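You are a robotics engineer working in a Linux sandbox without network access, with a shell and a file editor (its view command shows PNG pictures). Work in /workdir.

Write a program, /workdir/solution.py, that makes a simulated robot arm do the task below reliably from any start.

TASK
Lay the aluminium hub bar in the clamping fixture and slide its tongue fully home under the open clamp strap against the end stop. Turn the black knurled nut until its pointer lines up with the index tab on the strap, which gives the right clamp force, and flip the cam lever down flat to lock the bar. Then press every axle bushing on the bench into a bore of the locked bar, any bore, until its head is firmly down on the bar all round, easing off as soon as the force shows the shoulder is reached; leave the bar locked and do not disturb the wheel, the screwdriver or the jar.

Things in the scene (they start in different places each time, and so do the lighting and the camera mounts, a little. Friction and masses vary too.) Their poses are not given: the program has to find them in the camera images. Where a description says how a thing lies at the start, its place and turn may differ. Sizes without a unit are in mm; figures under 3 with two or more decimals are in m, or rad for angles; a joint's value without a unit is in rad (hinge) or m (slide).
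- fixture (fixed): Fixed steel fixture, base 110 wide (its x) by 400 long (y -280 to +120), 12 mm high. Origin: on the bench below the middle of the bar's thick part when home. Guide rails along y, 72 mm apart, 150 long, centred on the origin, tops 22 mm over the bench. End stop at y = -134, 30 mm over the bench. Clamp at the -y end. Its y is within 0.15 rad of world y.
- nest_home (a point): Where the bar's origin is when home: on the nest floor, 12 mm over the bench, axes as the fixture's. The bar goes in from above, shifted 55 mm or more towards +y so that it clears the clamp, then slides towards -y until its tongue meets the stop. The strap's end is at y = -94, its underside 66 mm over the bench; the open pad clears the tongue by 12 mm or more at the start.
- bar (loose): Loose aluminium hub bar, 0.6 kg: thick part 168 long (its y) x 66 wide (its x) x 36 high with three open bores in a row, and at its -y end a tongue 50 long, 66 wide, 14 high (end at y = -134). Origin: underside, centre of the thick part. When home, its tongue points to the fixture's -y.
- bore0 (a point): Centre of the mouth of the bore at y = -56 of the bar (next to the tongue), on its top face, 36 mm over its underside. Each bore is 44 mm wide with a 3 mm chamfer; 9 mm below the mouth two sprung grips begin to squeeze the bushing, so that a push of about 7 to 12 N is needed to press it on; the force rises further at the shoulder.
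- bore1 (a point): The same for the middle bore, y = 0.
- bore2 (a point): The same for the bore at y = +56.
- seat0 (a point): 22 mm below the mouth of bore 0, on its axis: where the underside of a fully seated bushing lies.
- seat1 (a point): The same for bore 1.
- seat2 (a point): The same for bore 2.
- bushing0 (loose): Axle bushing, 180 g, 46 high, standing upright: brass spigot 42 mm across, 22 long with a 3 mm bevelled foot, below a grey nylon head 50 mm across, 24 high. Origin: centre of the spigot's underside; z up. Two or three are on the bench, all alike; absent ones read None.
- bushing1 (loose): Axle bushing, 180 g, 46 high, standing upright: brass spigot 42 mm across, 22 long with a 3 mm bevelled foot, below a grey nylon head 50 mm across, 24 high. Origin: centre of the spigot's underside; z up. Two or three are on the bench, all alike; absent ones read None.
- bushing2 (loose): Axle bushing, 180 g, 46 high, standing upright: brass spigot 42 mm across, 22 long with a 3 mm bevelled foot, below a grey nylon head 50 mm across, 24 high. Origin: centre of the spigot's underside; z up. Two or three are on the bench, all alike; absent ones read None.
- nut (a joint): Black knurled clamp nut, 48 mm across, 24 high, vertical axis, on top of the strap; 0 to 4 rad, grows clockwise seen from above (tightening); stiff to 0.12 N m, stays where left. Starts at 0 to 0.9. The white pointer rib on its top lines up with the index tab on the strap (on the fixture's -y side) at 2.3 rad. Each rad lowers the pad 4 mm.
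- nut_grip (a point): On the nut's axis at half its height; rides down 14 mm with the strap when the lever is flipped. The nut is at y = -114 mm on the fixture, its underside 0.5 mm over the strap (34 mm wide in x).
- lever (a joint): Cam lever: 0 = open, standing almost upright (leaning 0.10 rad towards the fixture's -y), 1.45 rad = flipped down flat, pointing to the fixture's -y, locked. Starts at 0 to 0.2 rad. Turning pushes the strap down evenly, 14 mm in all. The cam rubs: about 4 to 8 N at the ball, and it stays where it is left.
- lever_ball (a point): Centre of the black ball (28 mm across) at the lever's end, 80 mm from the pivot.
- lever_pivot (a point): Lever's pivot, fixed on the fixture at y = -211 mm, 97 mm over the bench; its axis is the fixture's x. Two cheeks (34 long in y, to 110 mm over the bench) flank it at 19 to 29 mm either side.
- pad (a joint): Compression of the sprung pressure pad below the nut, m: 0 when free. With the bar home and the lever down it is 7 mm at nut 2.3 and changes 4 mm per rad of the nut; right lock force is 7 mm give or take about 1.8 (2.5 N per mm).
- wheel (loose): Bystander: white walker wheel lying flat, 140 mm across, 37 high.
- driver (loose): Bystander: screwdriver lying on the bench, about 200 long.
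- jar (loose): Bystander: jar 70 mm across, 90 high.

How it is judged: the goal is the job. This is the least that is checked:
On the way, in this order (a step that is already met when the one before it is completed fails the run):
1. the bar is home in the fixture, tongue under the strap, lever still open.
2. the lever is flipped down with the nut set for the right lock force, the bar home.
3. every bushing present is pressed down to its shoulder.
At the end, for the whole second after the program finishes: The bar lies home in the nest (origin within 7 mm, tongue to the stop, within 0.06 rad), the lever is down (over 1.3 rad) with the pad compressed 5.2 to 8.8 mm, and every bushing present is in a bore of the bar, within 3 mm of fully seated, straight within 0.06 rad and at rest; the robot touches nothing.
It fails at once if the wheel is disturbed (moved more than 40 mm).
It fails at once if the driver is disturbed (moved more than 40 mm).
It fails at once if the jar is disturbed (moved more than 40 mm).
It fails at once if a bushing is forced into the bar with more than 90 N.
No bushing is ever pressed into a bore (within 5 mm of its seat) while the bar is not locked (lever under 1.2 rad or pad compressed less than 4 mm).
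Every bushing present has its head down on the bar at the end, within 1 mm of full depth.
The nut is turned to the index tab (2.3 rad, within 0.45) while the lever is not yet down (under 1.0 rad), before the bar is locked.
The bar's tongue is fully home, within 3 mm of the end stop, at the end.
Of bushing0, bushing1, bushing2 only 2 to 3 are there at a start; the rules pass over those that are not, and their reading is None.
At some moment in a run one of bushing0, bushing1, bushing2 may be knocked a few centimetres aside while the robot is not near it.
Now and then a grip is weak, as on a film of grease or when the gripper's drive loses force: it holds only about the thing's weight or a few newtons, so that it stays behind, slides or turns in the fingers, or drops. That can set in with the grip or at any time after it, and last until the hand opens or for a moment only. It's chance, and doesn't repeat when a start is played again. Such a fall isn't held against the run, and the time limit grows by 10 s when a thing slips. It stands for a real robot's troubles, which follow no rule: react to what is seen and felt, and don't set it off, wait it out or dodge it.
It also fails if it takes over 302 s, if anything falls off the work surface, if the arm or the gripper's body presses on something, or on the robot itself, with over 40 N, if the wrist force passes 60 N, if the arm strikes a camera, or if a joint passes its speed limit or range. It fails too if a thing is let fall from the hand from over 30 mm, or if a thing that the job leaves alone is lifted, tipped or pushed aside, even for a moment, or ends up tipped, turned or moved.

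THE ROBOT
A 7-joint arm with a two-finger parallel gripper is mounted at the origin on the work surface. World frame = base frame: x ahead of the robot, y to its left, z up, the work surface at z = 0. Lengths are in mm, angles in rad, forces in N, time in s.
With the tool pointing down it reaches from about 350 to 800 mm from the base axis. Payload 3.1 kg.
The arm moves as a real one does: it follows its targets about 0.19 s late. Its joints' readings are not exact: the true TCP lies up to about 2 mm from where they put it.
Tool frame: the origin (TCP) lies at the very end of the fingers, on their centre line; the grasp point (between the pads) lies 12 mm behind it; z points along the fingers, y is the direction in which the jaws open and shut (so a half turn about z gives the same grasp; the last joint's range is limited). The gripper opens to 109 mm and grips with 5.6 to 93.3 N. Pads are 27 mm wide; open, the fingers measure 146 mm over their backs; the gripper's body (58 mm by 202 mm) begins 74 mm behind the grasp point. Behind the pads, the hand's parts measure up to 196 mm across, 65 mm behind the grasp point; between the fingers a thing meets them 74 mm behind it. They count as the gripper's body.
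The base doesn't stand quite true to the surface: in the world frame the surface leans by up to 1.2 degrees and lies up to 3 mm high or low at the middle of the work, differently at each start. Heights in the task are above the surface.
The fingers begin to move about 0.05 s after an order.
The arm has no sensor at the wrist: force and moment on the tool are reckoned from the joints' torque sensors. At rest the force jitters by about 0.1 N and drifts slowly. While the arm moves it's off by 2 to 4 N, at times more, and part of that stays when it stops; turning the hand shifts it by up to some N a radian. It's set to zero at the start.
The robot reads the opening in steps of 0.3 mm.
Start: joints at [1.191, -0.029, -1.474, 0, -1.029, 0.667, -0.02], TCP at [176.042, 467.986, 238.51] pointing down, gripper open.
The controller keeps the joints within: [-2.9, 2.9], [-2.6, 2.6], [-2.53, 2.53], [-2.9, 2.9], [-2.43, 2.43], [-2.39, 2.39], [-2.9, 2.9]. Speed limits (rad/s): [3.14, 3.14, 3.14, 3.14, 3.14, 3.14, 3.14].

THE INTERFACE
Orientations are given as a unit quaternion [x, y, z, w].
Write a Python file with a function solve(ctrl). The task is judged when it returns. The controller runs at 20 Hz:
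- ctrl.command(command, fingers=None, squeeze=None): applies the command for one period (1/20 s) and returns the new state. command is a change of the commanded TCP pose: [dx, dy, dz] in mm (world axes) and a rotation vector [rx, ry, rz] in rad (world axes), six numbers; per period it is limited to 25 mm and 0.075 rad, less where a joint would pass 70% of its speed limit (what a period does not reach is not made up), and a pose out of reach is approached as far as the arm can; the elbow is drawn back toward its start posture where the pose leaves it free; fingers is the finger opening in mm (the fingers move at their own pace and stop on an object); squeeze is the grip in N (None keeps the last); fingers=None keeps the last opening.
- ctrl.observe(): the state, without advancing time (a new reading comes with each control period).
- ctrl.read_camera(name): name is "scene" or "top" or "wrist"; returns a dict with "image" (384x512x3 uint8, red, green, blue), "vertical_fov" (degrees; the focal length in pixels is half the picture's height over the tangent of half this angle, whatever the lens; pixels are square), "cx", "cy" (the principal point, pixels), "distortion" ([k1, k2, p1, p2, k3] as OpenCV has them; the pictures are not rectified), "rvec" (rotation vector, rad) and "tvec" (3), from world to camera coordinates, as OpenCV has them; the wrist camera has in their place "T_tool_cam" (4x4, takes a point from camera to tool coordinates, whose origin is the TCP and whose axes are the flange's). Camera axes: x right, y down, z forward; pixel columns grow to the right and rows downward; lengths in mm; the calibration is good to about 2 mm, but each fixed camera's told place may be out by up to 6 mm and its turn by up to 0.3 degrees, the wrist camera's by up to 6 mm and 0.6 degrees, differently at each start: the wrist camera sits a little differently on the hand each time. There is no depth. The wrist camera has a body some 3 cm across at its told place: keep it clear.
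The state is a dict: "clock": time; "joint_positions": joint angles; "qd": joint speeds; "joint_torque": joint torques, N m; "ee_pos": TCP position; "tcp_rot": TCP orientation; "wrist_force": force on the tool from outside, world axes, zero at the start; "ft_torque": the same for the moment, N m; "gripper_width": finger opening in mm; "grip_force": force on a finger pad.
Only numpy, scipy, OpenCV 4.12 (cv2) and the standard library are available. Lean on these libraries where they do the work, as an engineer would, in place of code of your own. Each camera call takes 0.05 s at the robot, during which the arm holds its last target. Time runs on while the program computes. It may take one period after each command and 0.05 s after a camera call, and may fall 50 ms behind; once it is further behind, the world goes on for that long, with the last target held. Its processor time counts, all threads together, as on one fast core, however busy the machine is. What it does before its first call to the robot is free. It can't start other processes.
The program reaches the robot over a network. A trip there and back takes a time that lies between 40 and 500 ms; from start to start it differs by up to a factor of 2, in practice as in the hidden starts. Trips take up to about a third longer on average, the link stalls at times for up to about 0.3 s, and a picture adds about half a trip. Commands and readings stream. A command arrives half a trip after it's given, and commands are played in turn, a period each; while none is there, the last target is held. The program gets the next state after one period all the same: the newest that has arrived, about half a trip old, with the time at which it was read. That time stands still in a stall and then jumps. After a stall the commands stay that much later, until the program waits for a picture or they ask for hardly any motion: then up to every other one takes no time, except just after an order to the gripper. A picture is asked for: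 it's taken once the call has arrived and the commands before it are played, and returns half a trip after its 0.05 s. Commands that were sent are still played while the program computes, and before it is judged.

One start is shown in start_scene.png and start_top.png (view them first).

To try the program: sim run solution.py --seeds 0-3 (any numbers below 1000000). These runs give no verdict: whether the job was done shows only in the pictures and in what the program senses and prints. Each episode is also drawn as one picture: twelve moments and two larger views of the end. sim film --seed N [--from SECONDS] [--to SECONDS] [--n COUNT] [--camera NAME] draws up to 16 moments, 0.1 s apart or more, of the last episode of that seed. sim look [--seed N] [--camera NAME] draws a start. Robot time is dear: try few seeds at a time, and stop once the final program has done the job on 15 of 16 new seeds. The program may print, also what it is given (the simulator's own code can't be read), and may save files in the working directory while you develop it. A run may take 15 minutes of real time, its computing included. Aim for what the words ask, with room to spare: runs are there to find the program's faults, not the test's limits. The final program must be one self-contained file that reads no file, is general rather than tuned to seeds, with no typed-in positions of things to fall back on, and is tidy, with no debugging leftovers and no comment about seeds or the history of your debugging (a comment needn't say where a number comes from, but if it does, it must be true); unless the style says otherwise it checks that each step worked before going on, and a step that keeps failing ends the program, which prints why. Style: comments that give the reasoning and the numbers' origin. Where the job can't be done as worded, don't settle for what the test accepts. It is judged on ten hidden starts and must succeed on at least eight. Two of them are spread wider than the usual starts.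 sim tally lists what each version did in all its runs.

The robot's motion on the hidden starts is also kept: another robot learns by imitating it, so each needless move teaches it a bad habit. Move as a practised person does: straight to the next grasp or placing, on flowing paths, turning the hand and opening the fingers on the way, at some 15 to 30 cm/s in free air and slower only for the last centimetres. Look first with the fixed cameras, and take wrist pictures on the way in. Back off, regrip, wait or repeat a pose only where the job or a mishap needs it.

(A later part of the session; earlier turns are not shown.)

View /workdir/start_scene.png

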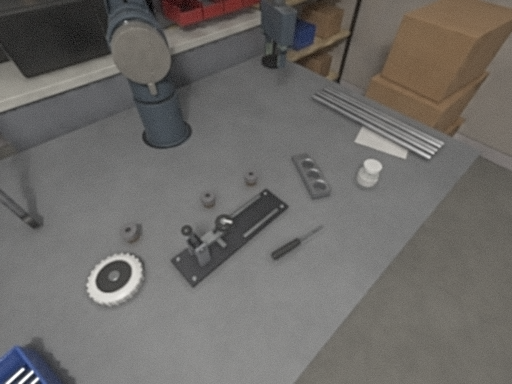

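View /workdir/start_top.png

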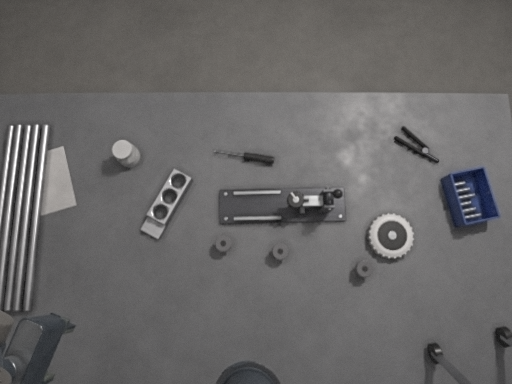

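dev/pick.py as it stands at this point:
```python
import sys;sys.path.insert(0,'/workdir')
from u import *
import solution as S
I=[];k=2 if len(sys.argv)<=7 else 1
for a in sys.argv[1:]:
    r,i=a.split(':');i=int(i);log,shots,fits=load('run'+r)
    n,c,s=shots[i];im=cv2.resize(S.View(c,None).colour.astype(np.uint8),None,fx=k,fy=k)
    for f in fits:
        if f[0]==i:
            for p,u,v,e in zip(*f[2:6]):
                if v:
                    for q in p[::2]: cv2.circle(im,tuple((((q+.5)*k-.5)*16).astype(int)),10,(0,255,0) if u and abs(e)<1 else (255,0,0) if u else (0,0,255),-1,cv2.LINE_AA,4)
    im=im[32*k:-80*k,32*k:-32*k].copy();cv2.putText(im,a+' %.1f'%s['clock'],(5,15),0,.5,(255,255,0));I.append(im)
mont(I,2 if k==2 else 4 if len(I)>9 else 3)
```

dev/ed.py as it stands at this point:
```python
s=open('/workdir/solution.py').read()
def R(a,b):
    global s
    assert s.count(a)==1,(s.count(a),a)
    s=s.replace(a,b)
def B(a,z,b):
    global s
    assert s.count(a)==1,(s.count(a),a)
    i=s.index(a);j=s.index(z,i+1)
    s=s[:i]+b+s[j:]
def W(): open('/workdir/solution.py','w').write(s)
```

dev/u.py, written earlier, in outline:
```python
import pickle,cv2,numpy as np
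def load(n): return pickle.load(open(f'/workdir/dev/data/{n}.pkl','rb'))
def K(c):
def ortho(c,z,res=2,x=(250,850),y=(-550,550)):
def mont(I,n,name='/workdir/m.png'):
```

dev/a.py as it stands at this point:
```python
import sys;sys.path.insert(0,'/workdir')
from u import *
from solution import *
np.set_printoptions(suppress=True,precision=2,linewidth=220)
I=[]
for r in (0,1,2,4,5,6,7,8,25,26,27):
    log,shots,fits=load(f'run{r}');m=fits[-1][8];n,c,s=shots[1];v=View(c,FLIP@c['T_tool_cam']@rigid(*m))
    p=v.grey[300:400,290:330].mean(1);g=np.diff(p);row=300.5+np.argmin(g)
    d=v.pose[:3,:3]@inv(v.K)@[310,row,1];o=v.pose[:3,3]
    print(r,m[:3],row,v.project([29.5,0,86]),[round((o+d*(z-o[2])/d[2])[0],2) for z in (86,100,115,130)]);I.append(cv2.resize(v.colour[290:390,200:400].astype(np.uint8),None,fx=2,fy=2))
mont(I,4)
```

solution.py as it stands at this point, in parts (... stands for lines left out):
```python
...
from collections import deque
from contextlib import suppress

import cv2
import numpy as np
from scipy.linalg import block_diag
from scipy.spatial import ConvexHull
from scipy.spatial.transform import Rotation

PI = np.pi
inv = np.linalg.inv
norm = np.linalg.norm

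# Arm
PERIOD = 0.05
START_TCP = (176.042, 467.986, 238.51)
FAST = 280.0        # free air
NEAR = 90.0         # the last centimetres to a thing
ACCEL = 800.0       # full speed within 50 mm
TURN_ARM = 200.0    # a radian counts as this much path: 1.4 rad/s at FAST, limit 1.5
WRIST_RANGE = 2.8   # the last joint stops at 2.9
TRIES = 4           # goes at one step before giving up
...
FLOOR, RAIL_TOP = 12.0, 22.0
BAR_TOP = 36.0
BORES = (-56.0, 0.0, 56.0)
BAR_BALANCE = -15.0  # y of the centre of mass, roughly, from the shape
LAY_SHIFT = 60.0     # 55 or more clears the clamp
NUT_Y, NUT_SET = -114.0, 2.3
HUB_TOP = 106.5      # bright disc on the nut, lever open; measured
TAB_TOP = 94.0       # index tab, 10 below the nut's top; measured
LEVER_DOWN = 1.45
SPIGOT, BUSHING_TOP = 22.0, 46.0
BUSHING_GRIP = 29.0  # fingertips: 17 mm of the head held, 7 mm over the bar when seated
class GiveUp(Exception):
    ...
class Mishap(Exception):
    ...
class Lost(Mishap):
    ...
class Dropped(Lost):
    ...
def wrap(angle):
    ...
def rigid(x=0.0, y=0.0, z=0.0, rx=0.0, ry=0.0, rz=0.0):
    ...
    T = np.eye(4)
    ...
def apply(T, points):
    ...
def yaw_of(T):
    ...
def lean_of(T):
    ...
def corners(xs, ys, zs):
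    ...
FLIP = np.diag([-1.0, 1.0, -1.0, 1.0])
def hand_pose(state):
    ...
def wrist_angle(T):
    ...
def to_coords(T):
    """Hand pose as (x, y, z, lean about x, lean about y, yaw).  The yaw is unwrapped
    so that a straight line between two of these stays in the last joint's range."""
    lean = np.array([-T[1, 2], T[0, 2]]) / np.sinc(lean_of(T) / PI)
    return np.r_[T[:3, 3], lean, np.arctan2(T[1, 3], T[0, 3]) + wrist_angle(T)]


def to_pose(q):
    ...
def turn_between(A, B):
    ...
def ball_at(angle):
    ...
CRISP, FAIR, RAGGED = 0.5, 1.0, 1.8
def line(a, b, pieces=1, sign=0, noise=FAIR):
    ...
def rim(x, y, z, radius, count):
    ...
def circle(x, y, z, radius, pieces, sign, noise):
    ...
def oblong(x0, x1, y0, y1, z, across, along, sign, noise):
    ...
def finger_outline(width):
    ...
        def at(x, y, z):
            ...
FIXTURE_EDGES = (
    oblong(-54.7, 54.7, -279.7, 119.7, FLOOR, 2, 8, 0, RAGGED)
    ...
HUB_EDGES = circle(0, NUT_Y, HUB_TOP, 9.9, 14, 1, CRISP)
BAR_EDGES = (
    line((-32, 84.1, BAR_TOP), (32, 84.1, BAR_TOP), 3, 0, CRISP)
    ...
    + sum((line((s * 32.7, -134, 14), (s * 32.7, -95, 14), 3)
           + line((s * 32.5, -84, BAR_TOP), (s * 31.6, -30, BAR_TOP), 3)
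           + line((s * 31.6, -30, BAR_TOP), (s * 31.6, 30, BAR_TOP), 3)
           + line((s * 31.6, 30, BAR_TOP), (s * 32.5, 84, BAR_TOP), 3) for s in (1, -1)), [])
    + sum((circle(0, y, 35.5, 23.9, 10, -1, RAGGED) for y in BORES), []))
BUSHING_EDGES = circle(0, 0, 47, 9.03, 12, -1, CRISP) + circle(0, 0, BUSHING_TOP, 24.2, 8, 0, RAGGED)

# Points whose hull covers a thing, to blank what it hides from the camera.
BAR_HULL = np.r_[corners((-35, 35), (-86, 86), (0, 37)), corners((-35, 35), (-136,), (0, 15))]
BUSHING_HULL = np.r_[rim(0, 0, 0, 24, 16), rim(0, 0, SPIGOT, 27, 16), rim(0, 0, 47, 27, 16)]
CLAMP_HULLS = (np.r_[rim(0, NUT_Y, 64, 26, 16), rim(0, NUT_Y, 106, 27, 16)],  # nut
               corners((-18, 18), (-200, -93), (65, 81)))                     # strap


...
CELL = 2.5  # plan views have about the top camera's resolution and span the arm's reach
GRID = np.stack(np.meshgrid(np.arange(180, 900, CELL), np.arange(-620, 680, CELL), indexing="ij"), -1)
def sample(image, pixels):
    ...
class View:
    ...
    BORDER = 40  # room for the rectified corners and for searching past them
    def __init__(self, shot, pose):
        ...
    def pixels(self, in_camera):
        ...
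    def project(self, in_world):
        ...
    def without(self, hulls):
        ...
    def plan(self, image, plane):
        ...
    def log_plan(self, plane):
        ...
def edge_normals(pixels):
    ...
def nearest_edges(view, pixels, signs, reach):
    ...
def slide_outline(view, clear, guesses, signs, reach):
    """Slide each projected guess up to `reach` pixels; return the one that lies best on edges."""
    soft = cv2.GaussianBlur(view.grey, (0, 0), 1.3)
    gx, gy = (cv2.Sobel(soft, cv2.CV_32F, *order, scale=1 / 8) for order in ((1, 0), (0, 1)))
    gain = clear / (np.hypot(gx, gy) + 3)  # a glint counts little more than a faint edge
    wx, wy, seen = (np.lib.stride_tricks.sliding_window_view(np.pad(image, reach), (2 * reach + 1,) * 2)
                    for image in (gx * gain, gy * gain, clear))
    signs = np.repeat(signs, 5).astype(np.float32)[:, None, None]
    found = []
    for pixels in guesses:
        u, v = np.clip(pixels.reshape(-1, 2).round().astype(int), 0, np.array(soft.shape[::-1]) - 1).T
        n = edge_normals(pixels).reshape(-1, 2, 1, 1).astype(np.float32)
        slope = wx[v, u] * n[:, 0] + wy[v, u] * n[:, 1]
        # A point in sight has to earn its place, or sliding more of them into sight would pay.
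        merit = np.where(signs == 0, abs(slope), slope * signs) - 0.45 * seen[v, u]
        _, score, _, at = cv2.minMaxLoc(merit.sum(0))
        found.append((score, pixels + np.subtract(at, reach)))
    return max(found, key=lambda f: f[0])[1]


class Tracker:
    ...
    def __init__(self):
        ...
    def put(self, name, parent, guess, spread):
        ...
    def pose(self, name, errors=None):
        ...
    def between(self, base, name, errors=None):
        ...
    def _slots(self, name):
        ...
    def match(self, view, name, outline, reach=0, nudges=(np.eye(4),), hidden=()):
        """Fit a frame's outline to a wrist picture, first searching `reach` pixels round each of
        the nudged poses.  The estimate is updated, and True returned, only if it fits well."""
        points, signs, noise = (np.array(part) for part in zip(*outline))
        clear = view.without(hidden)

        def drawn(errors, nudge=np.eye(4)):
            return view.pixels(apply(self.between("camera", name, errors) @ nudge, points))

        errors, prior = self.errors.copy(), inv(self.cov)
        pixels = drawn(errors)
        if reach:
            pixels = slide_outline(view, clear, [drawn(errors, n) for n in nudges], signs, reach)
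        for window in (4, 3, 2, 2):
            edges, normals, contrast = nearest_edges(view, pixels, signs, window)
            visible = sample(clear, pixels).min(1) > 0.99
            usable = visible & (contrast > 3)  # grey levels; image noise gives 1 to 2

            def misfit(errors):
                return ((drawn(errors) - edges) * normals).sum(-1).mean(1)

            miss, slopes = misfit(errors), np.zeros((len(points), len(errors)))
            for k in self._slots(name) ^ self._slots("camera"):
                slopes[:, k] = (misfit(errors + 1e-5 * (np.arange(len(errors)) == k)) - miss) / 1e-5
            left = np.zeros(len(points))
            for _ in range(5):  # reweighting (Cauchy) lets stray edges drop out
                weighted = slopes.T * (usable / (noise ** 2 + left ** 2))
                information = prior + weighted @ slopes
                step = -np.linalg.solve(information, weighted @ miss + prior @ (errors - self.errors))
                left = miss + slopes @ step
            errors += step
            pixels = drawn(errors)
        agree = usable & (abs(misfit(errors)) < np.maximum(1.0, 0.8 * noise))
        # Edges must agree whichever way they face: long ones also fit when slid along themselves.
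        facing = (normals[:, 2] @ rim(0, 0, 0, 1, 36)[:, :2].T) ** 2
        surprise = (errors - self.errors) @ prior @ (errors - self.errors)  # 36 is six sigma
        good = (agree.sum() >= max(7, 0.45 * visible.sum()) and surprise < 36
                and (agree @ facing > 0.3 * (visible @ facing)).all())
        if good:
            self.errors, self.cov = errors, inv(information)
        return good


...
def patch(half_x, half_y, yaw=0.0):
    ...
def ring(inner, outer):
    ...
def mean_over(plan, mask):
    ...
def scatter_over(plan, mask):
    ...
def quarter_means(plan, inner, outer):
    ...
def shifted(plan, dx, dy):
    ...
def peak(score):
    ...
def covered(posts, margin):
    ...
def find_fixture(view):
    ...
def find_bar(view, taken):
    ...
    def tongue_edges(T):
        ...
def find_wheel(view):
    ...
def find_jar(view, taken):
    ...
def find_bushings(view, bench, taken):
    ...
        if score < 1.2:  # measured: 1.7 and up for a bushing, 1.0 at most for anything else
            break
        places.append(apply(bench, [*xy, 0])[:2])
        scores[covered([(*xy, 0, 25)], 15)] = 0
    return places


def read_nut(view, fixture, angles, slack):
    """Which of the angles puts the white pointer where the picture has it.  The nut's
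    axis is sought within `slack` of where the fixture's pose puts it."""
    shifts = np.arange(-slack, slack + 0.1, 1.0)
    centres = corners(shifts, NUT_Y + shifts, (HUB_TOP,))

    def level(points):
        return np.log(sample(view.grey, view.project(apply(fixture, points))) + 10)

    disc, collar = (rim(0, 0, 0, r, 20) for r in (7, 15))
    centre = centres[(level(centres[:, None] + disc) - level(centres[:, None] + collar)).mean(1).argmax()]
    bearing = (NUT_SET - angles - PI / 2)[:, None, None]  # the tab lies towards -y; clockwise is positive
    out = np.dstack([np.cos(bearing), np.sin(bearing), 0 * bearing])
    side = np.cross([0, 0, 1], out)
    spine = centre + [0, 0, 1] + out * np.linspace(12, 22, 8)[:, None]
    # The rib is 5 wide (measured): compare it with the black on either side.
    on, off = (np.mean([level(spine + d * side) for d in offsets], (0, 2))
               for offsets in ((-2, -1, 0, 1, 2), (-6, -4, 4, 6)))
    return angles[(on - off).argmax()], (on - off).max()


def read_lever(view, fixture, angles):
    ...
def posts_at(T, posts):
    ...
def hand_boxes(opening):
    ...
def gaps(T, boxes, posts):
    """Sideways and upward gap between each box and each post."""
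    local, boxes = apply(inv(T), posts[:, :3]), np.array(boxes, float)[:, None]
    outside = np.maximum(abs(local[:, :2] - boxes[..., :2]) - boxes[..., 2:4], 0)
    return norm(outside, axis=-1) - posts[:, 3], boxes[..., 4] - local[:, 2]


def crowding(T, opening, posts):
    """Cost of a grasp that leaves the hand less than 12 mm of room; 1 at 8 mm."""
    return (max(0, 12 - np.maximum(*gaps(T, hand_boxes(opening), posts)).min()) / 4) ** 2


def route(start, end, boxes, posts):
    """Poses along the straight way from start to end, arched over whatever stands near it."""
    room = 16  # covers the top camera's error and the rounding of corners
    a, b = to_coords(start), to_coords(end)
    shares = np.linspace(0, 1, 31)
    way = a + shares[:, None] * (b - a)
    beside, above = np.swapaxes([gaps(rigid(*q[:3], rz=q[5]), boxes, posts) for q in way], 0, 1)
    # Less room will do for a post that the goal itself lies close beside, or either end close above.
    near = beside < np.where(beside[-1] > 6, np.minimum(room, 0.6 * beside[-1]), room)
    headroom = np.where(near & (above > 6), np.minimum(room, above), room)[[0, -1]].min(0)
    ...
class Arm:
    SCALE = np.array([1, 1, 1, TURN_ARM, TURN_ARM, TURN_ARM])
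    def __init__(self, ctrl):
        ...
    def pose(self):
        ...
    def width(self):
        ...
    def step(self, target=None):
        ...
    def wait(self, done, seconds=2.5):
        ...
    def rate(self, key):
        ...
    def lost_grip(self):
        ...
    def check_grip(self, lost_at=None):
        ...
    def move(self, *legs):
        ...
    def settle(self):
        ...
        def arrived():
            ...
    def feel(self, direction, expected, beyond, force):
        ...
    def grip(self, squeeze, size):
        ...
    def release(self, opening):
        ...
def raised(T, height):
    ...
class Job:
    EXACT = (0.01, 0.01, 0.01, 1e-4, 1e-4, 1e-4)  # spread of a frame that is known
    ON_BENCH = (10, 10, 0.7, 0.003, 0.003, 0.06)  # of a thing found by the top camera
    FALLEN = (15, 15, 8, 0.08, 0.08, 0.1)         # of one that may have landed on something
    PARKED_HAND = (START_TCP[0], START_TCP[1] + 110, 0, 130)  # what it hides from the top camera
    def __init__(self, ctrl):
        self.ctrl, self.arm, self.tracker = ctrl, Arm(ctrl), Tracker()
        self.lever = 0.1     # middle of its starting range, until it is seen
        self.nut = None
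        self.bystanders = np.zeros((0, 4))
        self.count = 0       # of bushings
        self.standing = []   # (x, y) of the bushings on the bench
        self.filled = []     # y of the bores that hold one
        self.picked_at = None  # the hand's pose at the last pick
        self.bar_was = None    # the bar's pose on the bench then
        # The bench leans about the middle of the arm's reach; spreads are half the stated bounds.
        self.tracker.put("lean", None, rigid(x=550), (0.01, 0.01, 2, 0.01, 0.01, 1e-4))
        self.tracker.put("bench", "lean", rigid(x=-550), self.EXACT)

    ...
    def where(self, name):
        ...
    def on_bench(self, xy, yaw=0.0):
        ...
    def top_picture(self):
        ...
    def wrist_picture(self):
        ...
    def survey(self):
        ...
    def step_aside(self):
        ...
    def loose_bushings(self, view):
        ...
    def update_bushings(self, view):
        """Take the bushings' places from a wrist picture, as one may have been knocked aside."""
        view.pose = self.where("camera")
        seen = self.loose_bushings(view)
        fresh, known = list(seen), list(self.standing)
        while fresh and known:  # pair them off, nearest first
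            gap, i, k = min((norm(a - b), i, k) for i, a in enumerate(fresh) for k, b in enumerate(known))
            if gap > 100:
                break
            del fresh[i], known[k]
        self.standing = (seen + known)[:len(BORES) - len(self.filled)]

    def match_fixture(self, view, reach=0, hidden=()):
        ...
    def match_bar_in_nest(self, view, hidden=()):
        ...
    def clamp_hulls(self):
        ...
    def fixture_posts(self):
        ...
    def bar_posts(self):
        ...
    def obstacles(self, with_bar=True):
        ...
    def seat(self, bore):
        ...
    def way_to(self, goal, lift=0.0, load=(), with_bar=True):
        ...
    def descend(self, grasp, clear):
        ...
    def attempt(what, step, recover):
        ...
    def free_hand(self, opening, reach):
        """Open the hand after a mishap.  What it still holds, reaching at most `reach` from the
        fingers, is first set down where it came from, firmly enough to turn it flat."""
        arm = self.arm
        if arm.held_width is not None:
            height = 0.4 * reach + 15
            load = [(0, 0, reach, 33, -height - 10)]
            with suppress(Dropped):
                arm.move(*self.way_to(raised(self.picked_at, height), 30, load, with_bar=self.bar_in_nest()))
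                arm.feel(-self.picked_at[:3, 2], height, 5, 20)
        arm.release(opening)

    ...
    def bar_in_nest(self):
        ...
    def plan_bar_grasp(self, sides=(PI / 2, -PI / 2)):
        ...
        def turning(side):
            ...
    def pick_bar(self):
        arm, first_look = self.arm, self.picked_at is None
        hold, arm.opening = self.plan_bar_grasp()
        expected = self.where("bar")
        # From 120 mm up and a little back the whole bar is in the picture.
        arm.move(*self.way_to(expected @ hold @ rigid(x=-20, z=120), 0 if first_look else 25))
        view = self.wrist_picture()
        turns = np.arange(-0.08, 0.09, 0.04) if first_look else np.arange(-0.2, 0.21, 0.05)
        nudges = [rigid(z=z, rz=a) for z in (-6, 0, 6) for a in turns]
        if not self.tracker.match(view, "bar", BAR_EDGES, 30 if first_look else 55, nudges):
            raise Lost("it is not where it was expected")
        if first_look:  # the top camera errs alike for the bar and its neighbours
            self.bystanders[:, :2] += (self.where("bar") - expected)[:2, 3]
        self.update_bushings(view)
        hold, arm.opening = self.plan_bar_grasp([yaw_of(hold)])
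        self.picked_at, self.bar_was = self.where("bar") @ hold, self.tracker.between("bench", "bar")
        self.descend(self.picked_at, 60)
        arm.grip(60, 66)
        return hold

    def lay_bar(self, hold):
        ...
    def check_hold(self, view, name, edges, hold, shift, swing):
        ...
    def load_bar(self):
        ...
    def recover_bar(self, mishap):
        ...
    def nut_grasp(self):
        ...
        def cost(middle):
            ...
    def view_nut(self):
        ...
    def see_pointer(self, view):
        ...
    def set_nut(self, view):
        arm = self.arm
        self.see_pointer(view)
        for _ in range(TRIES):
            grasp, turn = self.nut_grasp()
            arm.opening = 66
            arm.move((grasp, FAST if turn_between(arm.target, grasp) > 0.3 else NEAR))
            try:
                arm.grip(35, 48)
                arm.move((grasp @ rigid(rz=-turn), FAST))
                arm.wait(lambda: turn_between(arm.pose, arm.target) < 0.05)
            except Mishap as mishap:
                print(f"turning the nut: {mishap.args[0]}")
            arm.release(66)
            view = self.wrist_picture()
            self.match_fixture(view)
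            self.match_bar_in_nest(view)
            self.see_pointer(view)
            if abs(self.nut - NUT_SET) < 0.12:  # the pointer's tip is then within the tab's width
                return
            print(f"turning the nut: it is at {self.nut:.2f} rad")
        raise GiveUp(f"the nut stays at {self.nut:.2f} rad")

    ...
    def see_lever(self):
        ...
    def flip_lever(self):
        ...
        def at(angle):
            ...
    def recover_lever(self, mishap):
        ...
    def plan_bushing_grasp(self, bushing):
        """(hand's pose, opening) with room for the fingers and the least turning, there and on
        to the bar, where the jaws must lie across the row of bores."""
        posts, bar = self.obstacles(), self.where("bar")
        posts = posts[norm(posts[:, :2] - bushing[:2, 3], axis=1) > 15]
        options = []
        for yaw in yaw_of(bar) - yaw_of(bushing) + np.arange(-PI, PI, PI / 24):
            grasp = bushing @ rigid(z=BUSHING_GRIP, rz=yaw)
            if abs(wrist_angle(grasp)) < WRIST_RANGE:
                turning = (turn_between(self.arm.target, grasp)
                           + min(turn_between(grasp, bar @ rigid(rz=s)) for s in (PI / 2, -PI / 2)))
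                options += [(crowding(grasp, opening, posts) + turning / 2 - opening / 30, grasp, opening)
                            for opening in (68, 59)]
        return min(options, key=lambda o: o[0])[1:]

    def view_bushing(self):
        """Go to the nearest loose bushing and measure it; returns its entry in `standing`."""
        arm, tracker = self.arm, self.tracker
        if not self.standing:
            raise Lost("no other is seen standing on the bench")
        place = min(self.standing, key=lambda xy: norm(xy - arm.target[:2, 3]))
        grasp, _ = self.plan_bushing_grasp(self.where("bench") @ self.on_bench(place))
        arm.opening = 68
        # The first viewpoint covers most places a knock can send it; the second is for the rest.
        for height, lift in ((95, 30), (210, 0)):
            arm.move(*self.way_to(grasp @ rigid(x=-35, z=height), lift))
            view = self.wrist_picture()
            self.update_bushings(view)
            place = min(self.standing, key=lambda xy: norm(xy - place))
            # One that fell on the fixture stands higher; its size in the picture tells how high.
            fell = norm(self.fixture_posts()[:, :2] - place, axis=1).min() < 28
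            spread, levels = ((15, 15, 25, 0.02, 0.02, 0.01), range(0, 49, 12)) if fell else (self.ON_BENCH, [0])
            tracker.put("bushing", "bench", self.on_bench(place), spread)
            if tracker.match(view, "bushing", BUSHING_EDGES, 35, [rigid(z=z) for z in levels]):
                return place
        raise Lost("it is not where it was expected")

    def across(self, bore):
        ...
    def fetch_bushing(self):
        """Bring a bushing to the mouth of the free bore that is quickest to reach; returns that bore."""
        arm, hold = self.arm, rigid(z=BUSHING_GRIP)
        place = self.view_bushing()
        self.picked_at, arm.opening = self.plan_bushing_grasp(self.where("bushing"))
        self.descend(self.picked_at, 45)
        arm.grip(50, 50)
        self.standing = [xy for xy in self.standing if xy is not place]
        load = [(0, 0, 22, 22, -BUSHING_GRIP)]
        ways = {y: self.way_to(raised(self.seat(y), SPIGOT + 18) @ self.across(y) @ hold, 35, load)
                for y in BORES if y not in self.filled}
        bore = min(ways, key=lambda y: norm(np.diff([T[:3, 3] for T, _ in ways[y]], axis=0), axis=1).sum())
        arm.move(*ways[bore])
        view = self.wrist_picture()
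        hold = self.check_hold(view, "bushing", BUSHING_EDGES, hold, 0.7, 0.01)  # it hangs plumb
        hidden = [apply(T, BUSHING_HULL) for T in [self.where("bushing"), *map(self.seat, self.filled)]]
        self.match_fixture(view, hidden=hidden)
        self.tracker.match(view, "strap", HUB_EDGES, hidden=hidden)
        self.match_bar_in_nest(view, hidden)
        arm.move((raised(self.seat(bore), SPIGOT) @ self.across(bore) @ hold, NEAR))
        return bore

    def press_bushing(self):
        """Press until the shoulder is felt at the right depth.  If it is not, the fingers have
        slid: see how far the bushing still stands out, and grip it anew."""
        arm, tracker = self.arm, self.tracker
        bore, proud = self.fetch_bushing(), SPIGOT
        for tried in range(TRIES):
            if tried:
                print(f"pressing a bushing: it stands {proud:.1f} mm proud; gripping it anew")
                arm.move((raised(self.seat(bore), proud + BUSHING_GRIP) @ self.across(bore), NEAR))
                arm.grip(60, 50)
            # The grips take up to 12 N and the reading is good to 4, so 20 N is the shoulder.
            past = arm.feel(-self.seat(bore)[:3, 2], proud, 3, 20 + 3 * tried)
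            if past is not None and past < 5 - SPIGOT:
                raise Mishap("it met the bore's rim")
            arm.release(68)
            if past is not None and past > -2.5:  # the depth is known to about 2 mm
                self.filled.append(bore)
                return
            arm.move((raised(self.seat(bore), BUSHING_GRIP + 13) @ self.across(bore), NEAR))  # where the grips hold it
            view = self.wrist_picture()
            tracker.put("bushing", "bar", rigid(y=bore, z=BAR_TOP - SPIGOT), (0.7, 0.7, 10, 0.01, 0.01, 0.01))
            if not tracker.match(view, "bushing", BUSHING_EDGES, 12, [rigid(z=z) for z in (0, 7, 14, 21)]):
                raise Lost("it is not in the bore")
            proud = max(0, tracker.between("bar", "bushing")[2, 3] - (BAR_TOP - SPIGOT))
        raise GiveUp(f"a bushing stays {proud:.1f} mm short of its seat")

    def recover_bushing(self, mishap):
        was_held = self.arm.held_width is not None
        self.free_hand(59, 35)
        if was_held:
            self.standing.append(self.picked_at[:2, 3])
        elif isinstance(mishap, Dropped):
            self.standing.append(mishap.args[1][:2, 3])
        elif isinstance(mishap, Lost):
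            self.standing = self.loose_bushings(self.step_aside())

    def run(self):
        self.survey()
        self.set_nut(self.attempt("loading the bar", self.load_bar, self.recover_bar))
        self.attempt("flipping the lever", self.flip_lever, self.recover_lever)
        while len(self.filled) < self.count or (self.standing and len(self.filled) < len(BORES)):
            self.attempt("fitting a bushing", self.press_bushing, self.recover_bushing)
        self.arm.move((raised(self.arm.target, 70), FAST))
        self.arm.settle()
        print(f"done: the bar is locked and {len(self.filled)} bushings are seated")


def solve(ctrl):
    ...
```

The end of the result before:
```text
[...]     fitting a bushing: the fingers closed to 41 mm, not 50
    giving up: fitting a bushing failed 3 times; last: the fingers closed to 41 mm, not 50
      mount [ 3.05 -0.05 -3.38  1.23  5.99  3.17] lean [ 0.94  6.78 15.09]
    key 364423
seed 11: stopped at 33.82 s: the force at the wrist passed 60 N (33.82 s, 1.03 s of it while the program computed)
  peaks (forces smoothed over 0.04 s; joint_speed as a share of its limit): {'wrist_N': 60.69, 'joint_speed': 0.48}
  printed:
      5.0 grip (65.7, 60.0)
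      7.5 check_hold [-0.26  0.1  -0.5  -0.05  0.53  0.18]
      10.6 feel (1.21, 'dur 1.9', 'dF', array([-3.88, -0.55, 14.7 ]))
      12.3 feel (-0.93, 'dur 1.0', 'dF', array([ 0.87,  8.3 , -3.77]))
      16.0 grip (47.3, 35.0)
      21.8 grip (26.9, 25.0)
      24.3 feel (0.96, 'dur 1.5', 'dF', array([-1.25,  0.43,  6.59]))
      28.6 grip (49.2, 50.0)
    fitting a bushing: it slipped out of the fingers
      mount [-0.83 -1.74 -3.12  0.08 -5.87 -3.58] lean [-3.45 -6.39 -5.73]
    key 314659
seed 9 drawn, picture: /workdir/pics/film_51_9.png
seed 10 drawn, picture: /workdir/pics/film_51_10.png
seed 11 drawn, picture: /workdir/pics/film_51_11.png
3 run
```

```bash
cd /workdir/dev; python3 pick.py 9:9 9:10 9:11 9:16 9:17 9:20 9:21 9:22 10:9 10:10 11:9 11:8; grep "bushing" data/run1[01].txt data/run9.txt| grep match
```

View /workdir/m.png

```text
data/run10.txt:      29.6 #8 match bushing ok 18/20/20 [ 0.51 -0.38 -0.07] [-0.04 -0.01  0.  ]
data/run10.txt:      35.6 #9 match bushing ok 11/17/20 [19.64 13.56 45.38] [-1.87  2.71  0.  ]
data/run10.txt:      39.9 #10 match bushing ok 10/17/20 [21.81  9.87 69.56] [ 3.17  1.6  -0.  ]
data/run11.txt:      26.9 #8 match bushing ok 18/20/20 [-1.32  0.03 -0.12] [0.04 0.07 0.  ]
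data/run11.txt:      32.6 #9 match bushing ok 12/14/20 [ 7.13 20.56  3.45] [-2.49  0.88  0.  ]
data/run9.txt:      28.4 #8 match bushing ok 19/20/20 [-1.07  0.9  -0.21] [-0.07 -0.05  0.  ]
data/run9.txt:      34.8 #9 match bushing BAD 6/13/20 [0. 0. 0.] [0. 0. 0.]
data/run9.txt:      36.4 #10 match bushing BAD 7/14/20 [0. 0. 0.] [0. 0. 0.]
data/run9.txt:      43.5 #12 match bushing ok 19/20/20 [-0.08 -0.09 -0.15] [ 0.08 -0.04  0.01]
data/run9.txt:      47.2 #13 match bushing ok 14/14/14 [-0.  0.  0.] [-0.  0. -0.]
data/run9.txt:      53.4 #14 match bushing ok 18/19/20 [-0.41 -0.34 -0.19] [ 0.06  0.07 -0.  ]
data/run9.txt:      59.4 #16 match bushing ok 14/20/20 [-3.4   6.67 27.37] [-1.71  4.38  0.  ]
data/run9.txt:      62.3 #17 match bushing BAD 4/12/12 [0. 0. 0.] [0. 0. 0.]
data/run9.txt:      62.4 #17 match bushing BAD 6/12/12 [0. 0. 0.] [0. 0. 0.]
data/run9.txt:      69.3 #18 match bushing ok 13/20/20 [-1.76  6.45 26.32] [-1.29  4.34  0.  ]
data/run9.txt:      72.2 #19 match bushing BAD 7/13/13 [0. 0. 0.] [0. 0. 0.]
data/run9.txt:      72.3 #19 match bushing ok 7/12/12 [ 0. -0.  0.] [ 0.01  0.   -0.  ]
data/run9.txt:      76.9 #20 match bushing ok 11/17/17 [2.03 0.09 4.17] [-0.27 21.38 -0.  ]
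data/run9.txt:      80.1 #21 match bushing ok 12/17/18 [ 1.22 -0.22  2.54] [ 2.98 14.19  0.  ]
```

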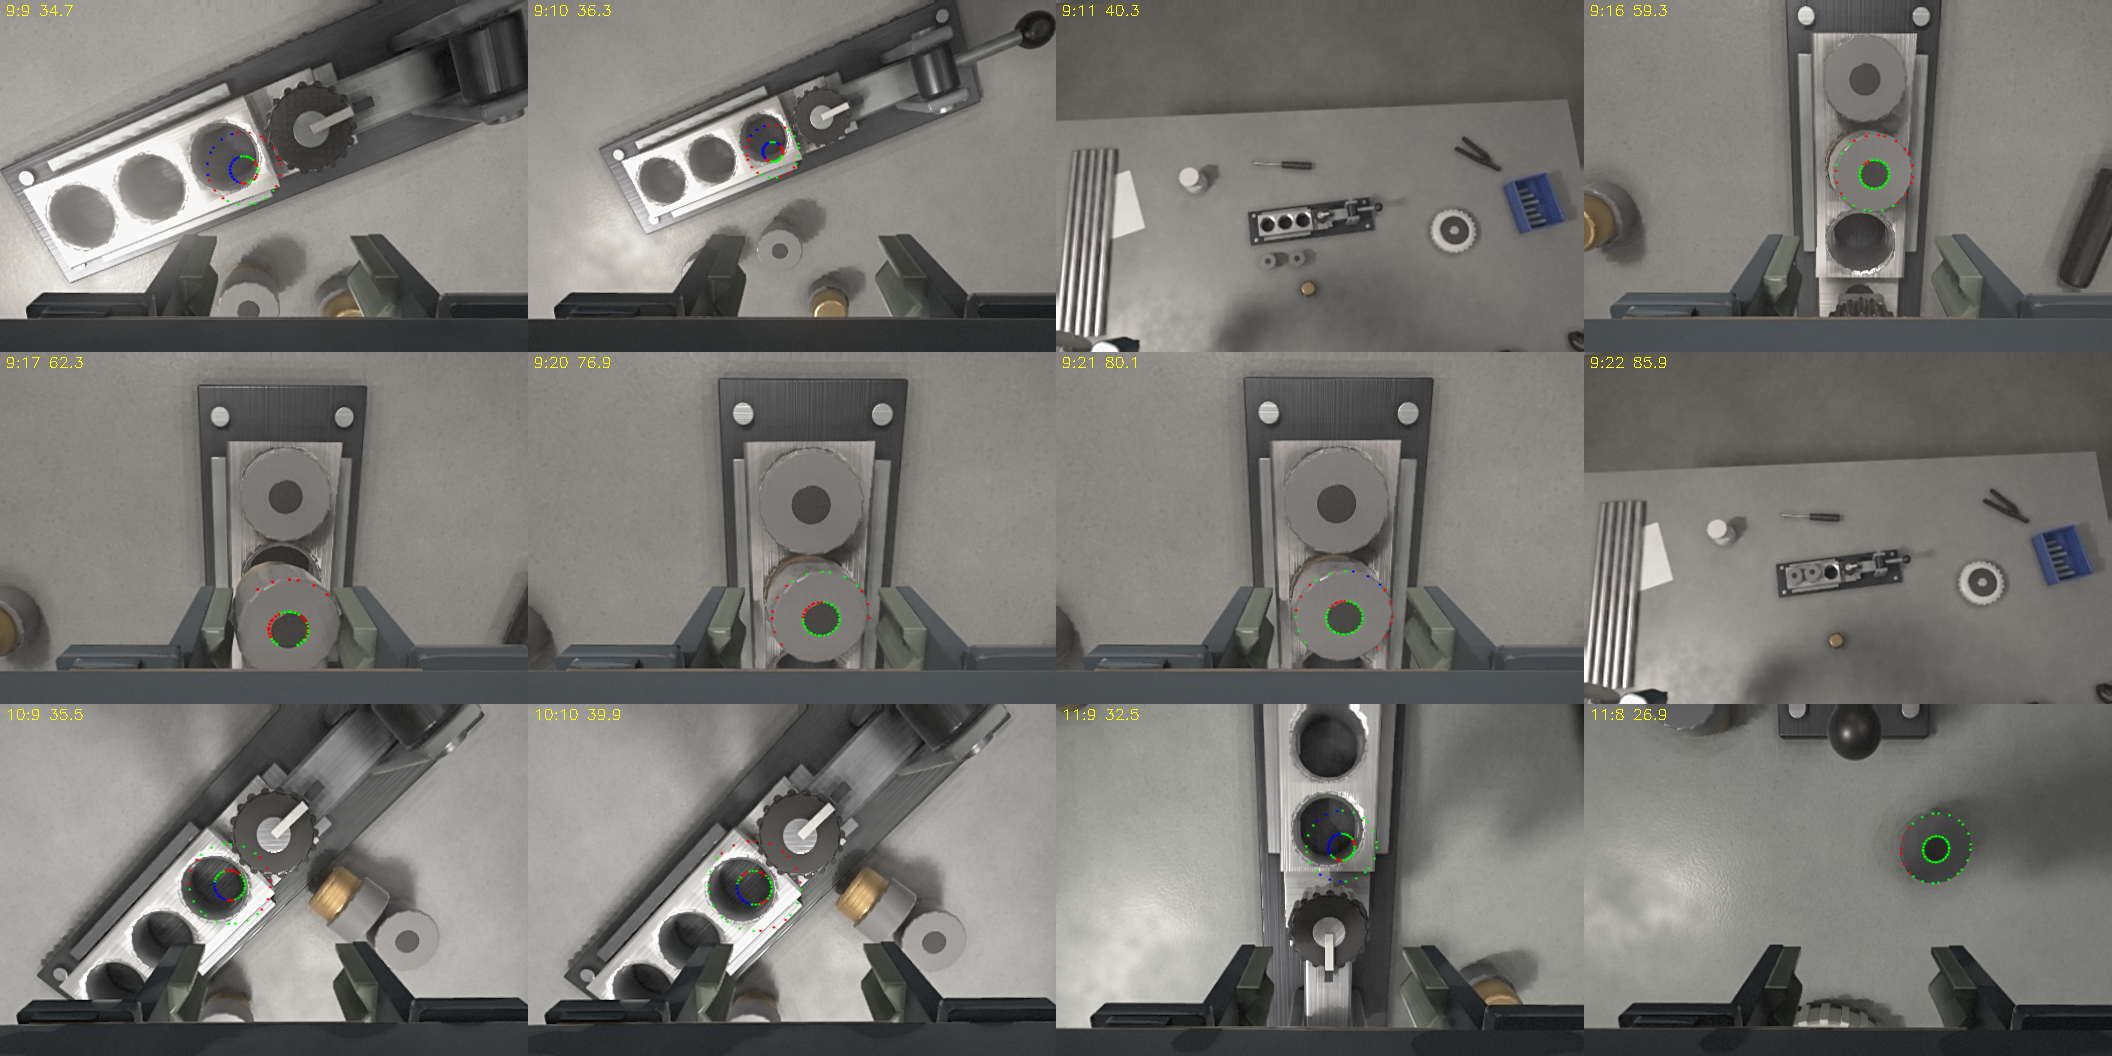

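```bash
cd /workdir/dev; python3 - <<'E'
from ed import *
R('''# Points whose hull covers''','''# A toppled bushing: on its head, or on its side with its x towards the camera.
UPENDED_EDGES = circle(0, 0, 0, 18, 10, 0, RAGGED) + circle(0, 0, 3, 21, 10, 0, RAGGED)
LYING_EDGES = (
    sum((line((2, s * 21, 3), (2, s * 21, 20), 2, 0, RAGGED) + line((2, s * 25, 23), (2, s * 25, 45), 3, 0, RAGGED)
         for s in (1, -1)), [])
    + [piece for z, radius in ((0, 18), (SPIGOT, 24.5), (BUSHING_TOP, 24.2))
       for piece in circle(0, 0, z, radius, 12, 0, RAGGED) if piece[0][2, 0] > 0])

# Points whose hull covers''')
R('return the one that lies best on edges."""','''return the number of the one that lies
    best on edges, and its pixels there."""''')
R('''        found.append((score, pixels + np.subtract(at, reach)))
    return max(found, key=lambda f: f[0])[1]''','''        found.append((score, len(found), pixels + np.subtract(at, reach)))
    return max(found)[1:]''')
R('pixels = slide_outline(','_, pixels = slide_outline(')
R('def read_nut(','''def find_brass(view, bench, height):
    """Where the largest patch of brass is, taken to be `height` over the bench; None if there is
    none.  An upright bushing hides its spigot from above, so this is a toppled one."""
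    red, _, blue = cv2.split(cv2.blur(view.colour, (3, 3)))
    brass = view.plan((red > 1.45 * blue + 6) * view.clear, bench @ rigid(z=height)) > 0.5
    count, labels, stats, _ = cv2.connectedComponentsWithStats(brass.astype(np.uint8))
    areas = stats[1:, cv2.CC_STAT_AREA] * CELL ** 2
    if count < 2 or areas.max() < 400:  # under half a spigot's side
        return None
    return GRID[labels == 1 + areas.argmax()].mean(0)


def toppled_poses(view, bench):
    """How a toppled bushing may lie in a wrist picture: (pose on the bench, outline) for each way."""
    foot, side = find_brass(view, bench, BUSHING_TOP - 3), find_brass(view, bench, 28)
    if foot is None or side is None:
        return []
    poses = []
    for heading in np.arange(0, 2 * PI, 0.1):
        T = rigid(*side, 25, rz=heading) @ rigid(x=-SPIGOT / 2, ry=PI / 2)
        x, y, _ = apply(inv(bench @ T), view.pose[:3, 3])
        poses.append(T @ rigid(rz=np.arctan2(y, x)))
    points, signs, _ = (np.array(part) for part in zip(*LYING_EDGES))
    best, _ = slide_outline(view, view.clear, [view.project(apply(bench @ T, points)) for T in poses], signs, 10)
    return [(rigid(*foot, BUSHING_TOP, rx=PI), UPENDED_EDGES), (poses[best], LYING_EDGES)]


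def read_nut(''')
B('def crowding(','def route','''def crowding(T, opening, posts):
    """Cost of a hand pose, upright or not, that leaves less than 12 mm of room; 1 at 8 mm."""
    points = apply(T, np.vstack([
        corners(np.linspace(x - dx, x + dx, 3), np.linspace(y - dy, y + dy, 2 + int(dy / 12)), (z, z + 25, z + 50))
        for x, y, dx, dy, z in hand_boxes(opening)]))
    room = np.maximum(cdist(points[:, :2], posts[:, :2]) - posts[:, 3], points[:, 2:] - posts[:, 2]).min()
    return (max(0, 12 - room) / 4) ** 2


''')
R('from scipy.spatial.transform','from scipy.spatial.distance import cdist\nfrom scipy.spatial.transform')
R('''    lean = np.array([-T[1, 2], T[0, 2]])''','''    lean = np.array([-T[1, 2], T[0, 2]])''')
R('''        self.standing = (seen + known)[:len(BORES) - len(self.filled)]
''','''        self.standing = (seen + known)[:len(BORES) - len(self.filled)]
        return seen
''')
R('as one may have been knocked aside."""','''as one may have been knocked aside.
        Returns those that are in the picture."""''')
R('''            self.update_bushings(view)
            place = min(self.standing, key=lambda xy: norm(xy - place))
''','''            seen = self.update_bushings(view)
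            place = min(self.standing, key=lambda xy: norm(xy - place))
            if not any(xy is place for xy in seen):
                continue
''')
R('''        """Bring a bushing to the mouth of the free bore that is quickest to reach; returns that bore."""
        arm, hold = self.arm, rigid(z=BUSHING_GRIP)
        place = self.view_bushing()
''','''        """Bring the bushing in view to the mouth of the free bore that is quickest to reach;
        returns that bore."""
        arm, hold = self.arm, rigid(z=BUSHING_GRIP)
''')
R('''        self.standing = [xy for xy in self.standing if xy is not place]
''','')
R('''        posts = posts[norm(posts[:, :2] - bushing[:2, 3], axis=1) > 15]
''','''        distance = norm(posts[:, :2] - bushing[:2, 3], axis=1)
        posts = posts[(distance > 15) & (distance < max(200, np.sort(distance)[10]))]  # its neighbours
''')
B('    def press_bushing(self):','    def run(self)','''    def fit_bushing(self):
        """Press a bushing in until the shoulder is felt at the right depth."""
        arm = self.arm
        place = self.view_bushing()
        self.standing = [xy for xy in self.standing if xy is not place]
        on_bench = self.tracker.between("bench", "bushing")[2, 3] < 3
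        x, y, z = self.tracker.between("bar", "bushing")[:3, 3]
        bore = min(BORES, key=lambda b: abs(b - y))
        if np.hypot(x, y - bore) < 8 and z < BAR_TOP and bore not in self.filled:  # it fell into a bore
            self.press_with_fingertips(bore)
        else:
            bore = self.fetch_bushing()
            past = arm.feel(-self.seat(bore)[:3, 2], SPIGOT, 3, SHOULDER)
            if past is not None and past < 5 - SPIGOT:
                raise Mishap("it met the bore's rim")
            arm.release(68)
            # The depth is good to 1 mm (measured).  Off that, the fingers have slid on the head;
            # and one that was not picked from the flat bench may be held askew.
            if past is None or abs(past) > 1.6 or not on_bench:
                self.press_with_fingertips(bore)
        self.filled.append(bore)

    def press_with_fingertips(self, bore):
        """Finish a doubtful press on top of the head, which squares it and gauges its height."""
        print("a bushing may not be fully down; pressing on its head")
        arm, seat = self.arm, self.seat(bore)
        over = raised(seat, BUSHING_TOP + SPIGOT + 5) @ self.across(bore)
        arm.move((over, FAST))
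        arm.settle()
        arm.opening = 0
        arm.wait(lambda: arm.width < 15)
        past = arm.feel(-seat[:3, 2], SPIGOT + 5, 3, SHOULDER + 5)
        arm.move((raised(arm.target, 10), NEAR))
        if past is None or past < -2:
            raise Dropped("it is not seated in the bore", arm.pose)

    def right_bushing(self, xy):
        """Give a toppled bushing a quarter turn towards upright: take it with the hand leaning
        one way and set it down on a free spot leaning the other.  Returns that spot, and whether
        it now stands."""
        arm, tracker, posts = self.arm, self.tracker, self.obstacles()
        arm.opening = 72
        arm.move(*self.way_to(self.where("bench") @ rigid(*xy, 140, rz=np.arctan2(xy[1], xy[0])) @ rigid(x=-50), 30))
        view = self.wrist_picture()
        bench = self.where("bench")
        for pose, edges in toppled_poses(view, bench):
            upended = edges is UPENDED_EDGES
            tracker.put("toppled", "bench", rigid(*pose[:3, 3]), (6, 6, 1, 0.02, 0.02, 0.1))
            tracker.put("bushing", "toppled", rigid(*-pose[:3, 3]) @ pose, self.EXACT)
            if tracker.match(view, "bushing", edges, 10):
                break
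        else:
            raise Lost("it lies in a way that cannot be made out")
        pose = tracker.between("bench", "bushing")
        grip = apply(pose, [0, 0, BUSHING_GRIP])

        def hand(point, heading, lean, flip):
            return bench @ rigid(*point, rz=heading) @ rigid(ry=lean) @ rigid(rz=flip)

        def awkward(T):
            wrist = norm(apply(T, [0, 0, 300])[:2])  # it must stay within the arm's reach too
            return crowding(T, 64, posts) + ((wrist - 560) / 150) ** 2 + (wrist_angle(T) / 2) ** 6

        headings = np.arange(0, 2 * PI, PI / 6) if upended else [np.arctan2(pose[1, 2], pose[0, 2])]
        heading, lean, flip = min(product(headings, (0.55, 0.8, 1.0), (0, PI)), key=lambda o: awkward(hand(grip, *o)))
        pick = hand(grip, heading, lean, flip)
        if crowding(pick, 64, posts) > 9:
            raise Lost("it lies where the hand has no room")
        spots = [(*spot, 25 if upended else BUSHING_GRIP) for spot in GRID[::16, ::16].reshape(-1, 2)
                 if 380 < norm(spot) < 700 and norm(spot - grip[:2]) < 250
                 and (norm(posts[:, :2] - spot, axis=1) - posts[:, 3]).min() > 70]
        if not spots:
            raise Lost("there is no free spot near it")
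        place = min((hand(spot, heading, lean - PI / 2, flip) for spot in spots),
                    key=lambda T: awkward(T) + norm(T[:2, 3] - grip[:2]) / 200)
        over = max(T[2, 3] for T in route(pick, place, [(0, 0, 110, 110, -35)], posts))
        high = rigid(z=max(over - grip[2], 50))
        arm.opening = 64
        arm.move((high @ raised(pick, 45), FAST / 2), (raised(pick, 45), FAST / 2), (pick, NEAR))
        arm.grip(50, 50)
        arm.move((high @ pick, FAST / 2), (high @ place, FAST / 2), (rigid(z=8) @ place, NEAR))
        arm.settle()
        arm.force_zero = arm.state["wrist_force"]
        arm.feel(-bench[:3, 2], 8, 6, 8)
        arm.release(64)
        arm.move((raised(arm.target, 50), FAST / 2), (rigid(z=60) @ high @ place @ inv(hand((0, 0, 0), 0, lean - PI / 2, flip))
                                                      @ hand((0, 0, 0), 0, 0, flip), FAST / 2))
        return apply(inv(bench), place[:3, 3])[:2], not upended

    def recover_bushing(self, mishap):
        was_held = self.arm.held_width is not None
        self.free_hand(59, 35)
        if isinstance(mishap, Dropped):
            self.standing.append(mishap.args[1][:2, 3])
        elif was_held or not isinstance(mishap, Lost):
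            self.standing.append(self.picked_at[:2, 3])
        else:
            view = self.step_aside()
            self.standing = self.loose_bushings(view)
            self.toppled = find_brass(view, self.where("bench"), 35)

''')
R('''        arm = self.arm
        place = self.view_bushing()
''','''        arm = self.arm
        while self.toppled is not None:  # two quarter turns if it is on its head
            self.right_bushing()
        place = self.view_bushing()
''')
R('def right_bushing(self, xy):','def right_bushing(self):')
R('''leaning the other.  Returns that spot, and whether
        it now stands."""
        arm, tracker, posts = self.arm, self.tracker, self.obstacles()''','''leaning the other."""
        arm, tracker, posts, xy = self.arm, self.tracker, self.obstacles(), self.toppled''')
B('        place = min((hand(spot','        over = max','''        spot = min(spots, key=lambda s: awkward(hand(s, heading, lean - PI / 2, flip)) + norm(s - grip) / 200)
        place = hand(spot, heading, lean - PI / 2, flip)
''')
B('        arm.move((raised(arm.target, 50), FAST / 2)','    def recover_bushing','''        arm.move((raised(arm.target, 50), FAST / 2), (high @ raised(hand(spot, heading, 0, flip), 45), FAST / 2))
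        self.toppled = np.array(spot[:2]) if upended else None
        if not upended:
            self.standing.append(place[:2, 3])

''')
B('    def recover_bushing','    def run(self)','''    def recover_bushing(self, mishap):
        self.free_hand(59, 35)
        if isinstance(mishap, Dropped) and self.toppled is None:  # look first where it fell
            self.standing.append(mishap.args[1][:2, 3])
        elif isinstance(mishap, Lost) or self.toppled is not None:
            view = self.step_aside()
            self.standing = self.loose_bushings(view)
            self.toppled = find_brass(view, self.where("bench"), 35)
        else:
            self.standing.append(self.picked_at[:2, 3])

''')
R('''        self.filled = []     #''','''        self.toppled = None  # (x, y) of one that has fallen over
        self.filled = []     #''')
W()
E
cat > a.py <<'E'
import sys;sys.path.insert(0,'/workdir')
from u import *
from solution import *
I=[]
print([find_brass(View(c,inv(rigid(*c['tvec'],*c['rvec']))),np.eye(4),35) for c in [load(f'start{s}')['top'] for s in range(32)]+[load('run9')[1][11][1]]])
for r,i in((9,10),(10,9),(10,10)):
    log,shots,fits=load(f'run{r}');n,c,s=shots[i];M=FLIP@c['T_tool_cam']@rigid(*fits[-1][8]);v=View(c,hand_pose(s)@M);v.clear[345:]=0
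    F=[x for x in fits if x[1]=='fixture'][-1][7];B=F@inv(rigid(*F[:2,3],rz=yaw_of(F)))
    for P,E in toppled_poses(v,B):
        t=Tracker();t.put('camera',None,v.pose,Job.EXACT);t.put('t',None,B@rigid(*P[:3,3]),(6,6,1,.02,.02,.1));t.put('b','t',rigid(*-P[:3,3])@P,Job.EXACT)
        print(r,i,t.match(v,'b',E,10),t.errors[6:12].round(2));im=cv2.resize(v.colour.astype(np.uint8),None,fx=3,fy=3)
        uv=v.project(apply(t.pose('b'),np.vstack([e[0] for e in E])))*3+1
        for q in uv: cv2.circle(im,tuple(q.astype(int)),1,(0,255,0),-1)
        I.append(cv2.getRectSubPix(im,(450,450),tuple(uv.mean(0))))
mont(I,2)
E
python3 a.py
```

View /workdir/m.png

```text
[None, None, None, None, None, None, None, None, None, None, None, None, None, None, None, None, None, None, None, None, None, None, None, None, None, None, None, None, None, None, None, None, array([371.16438356,  33.97260274])]
9 10 False [0. 0. 0. 0. 0. 0.]
9 10 True [ 1.51 -2.41 -0.02  0.    0.   -0.04]
10 9 True [ 4.35 -0.82 -0.11 -0.   -0.    0.  ]
10 9 True [ 3.72 -0.5   0.03 -0.    0.01 -0.01]
10 10 True [ 4.14 -2.57 -0.24 -0.   -0.01  0.  ]
10 10 True [ 4.16  0.29  0.03 -0.    0.01  0.01]
```

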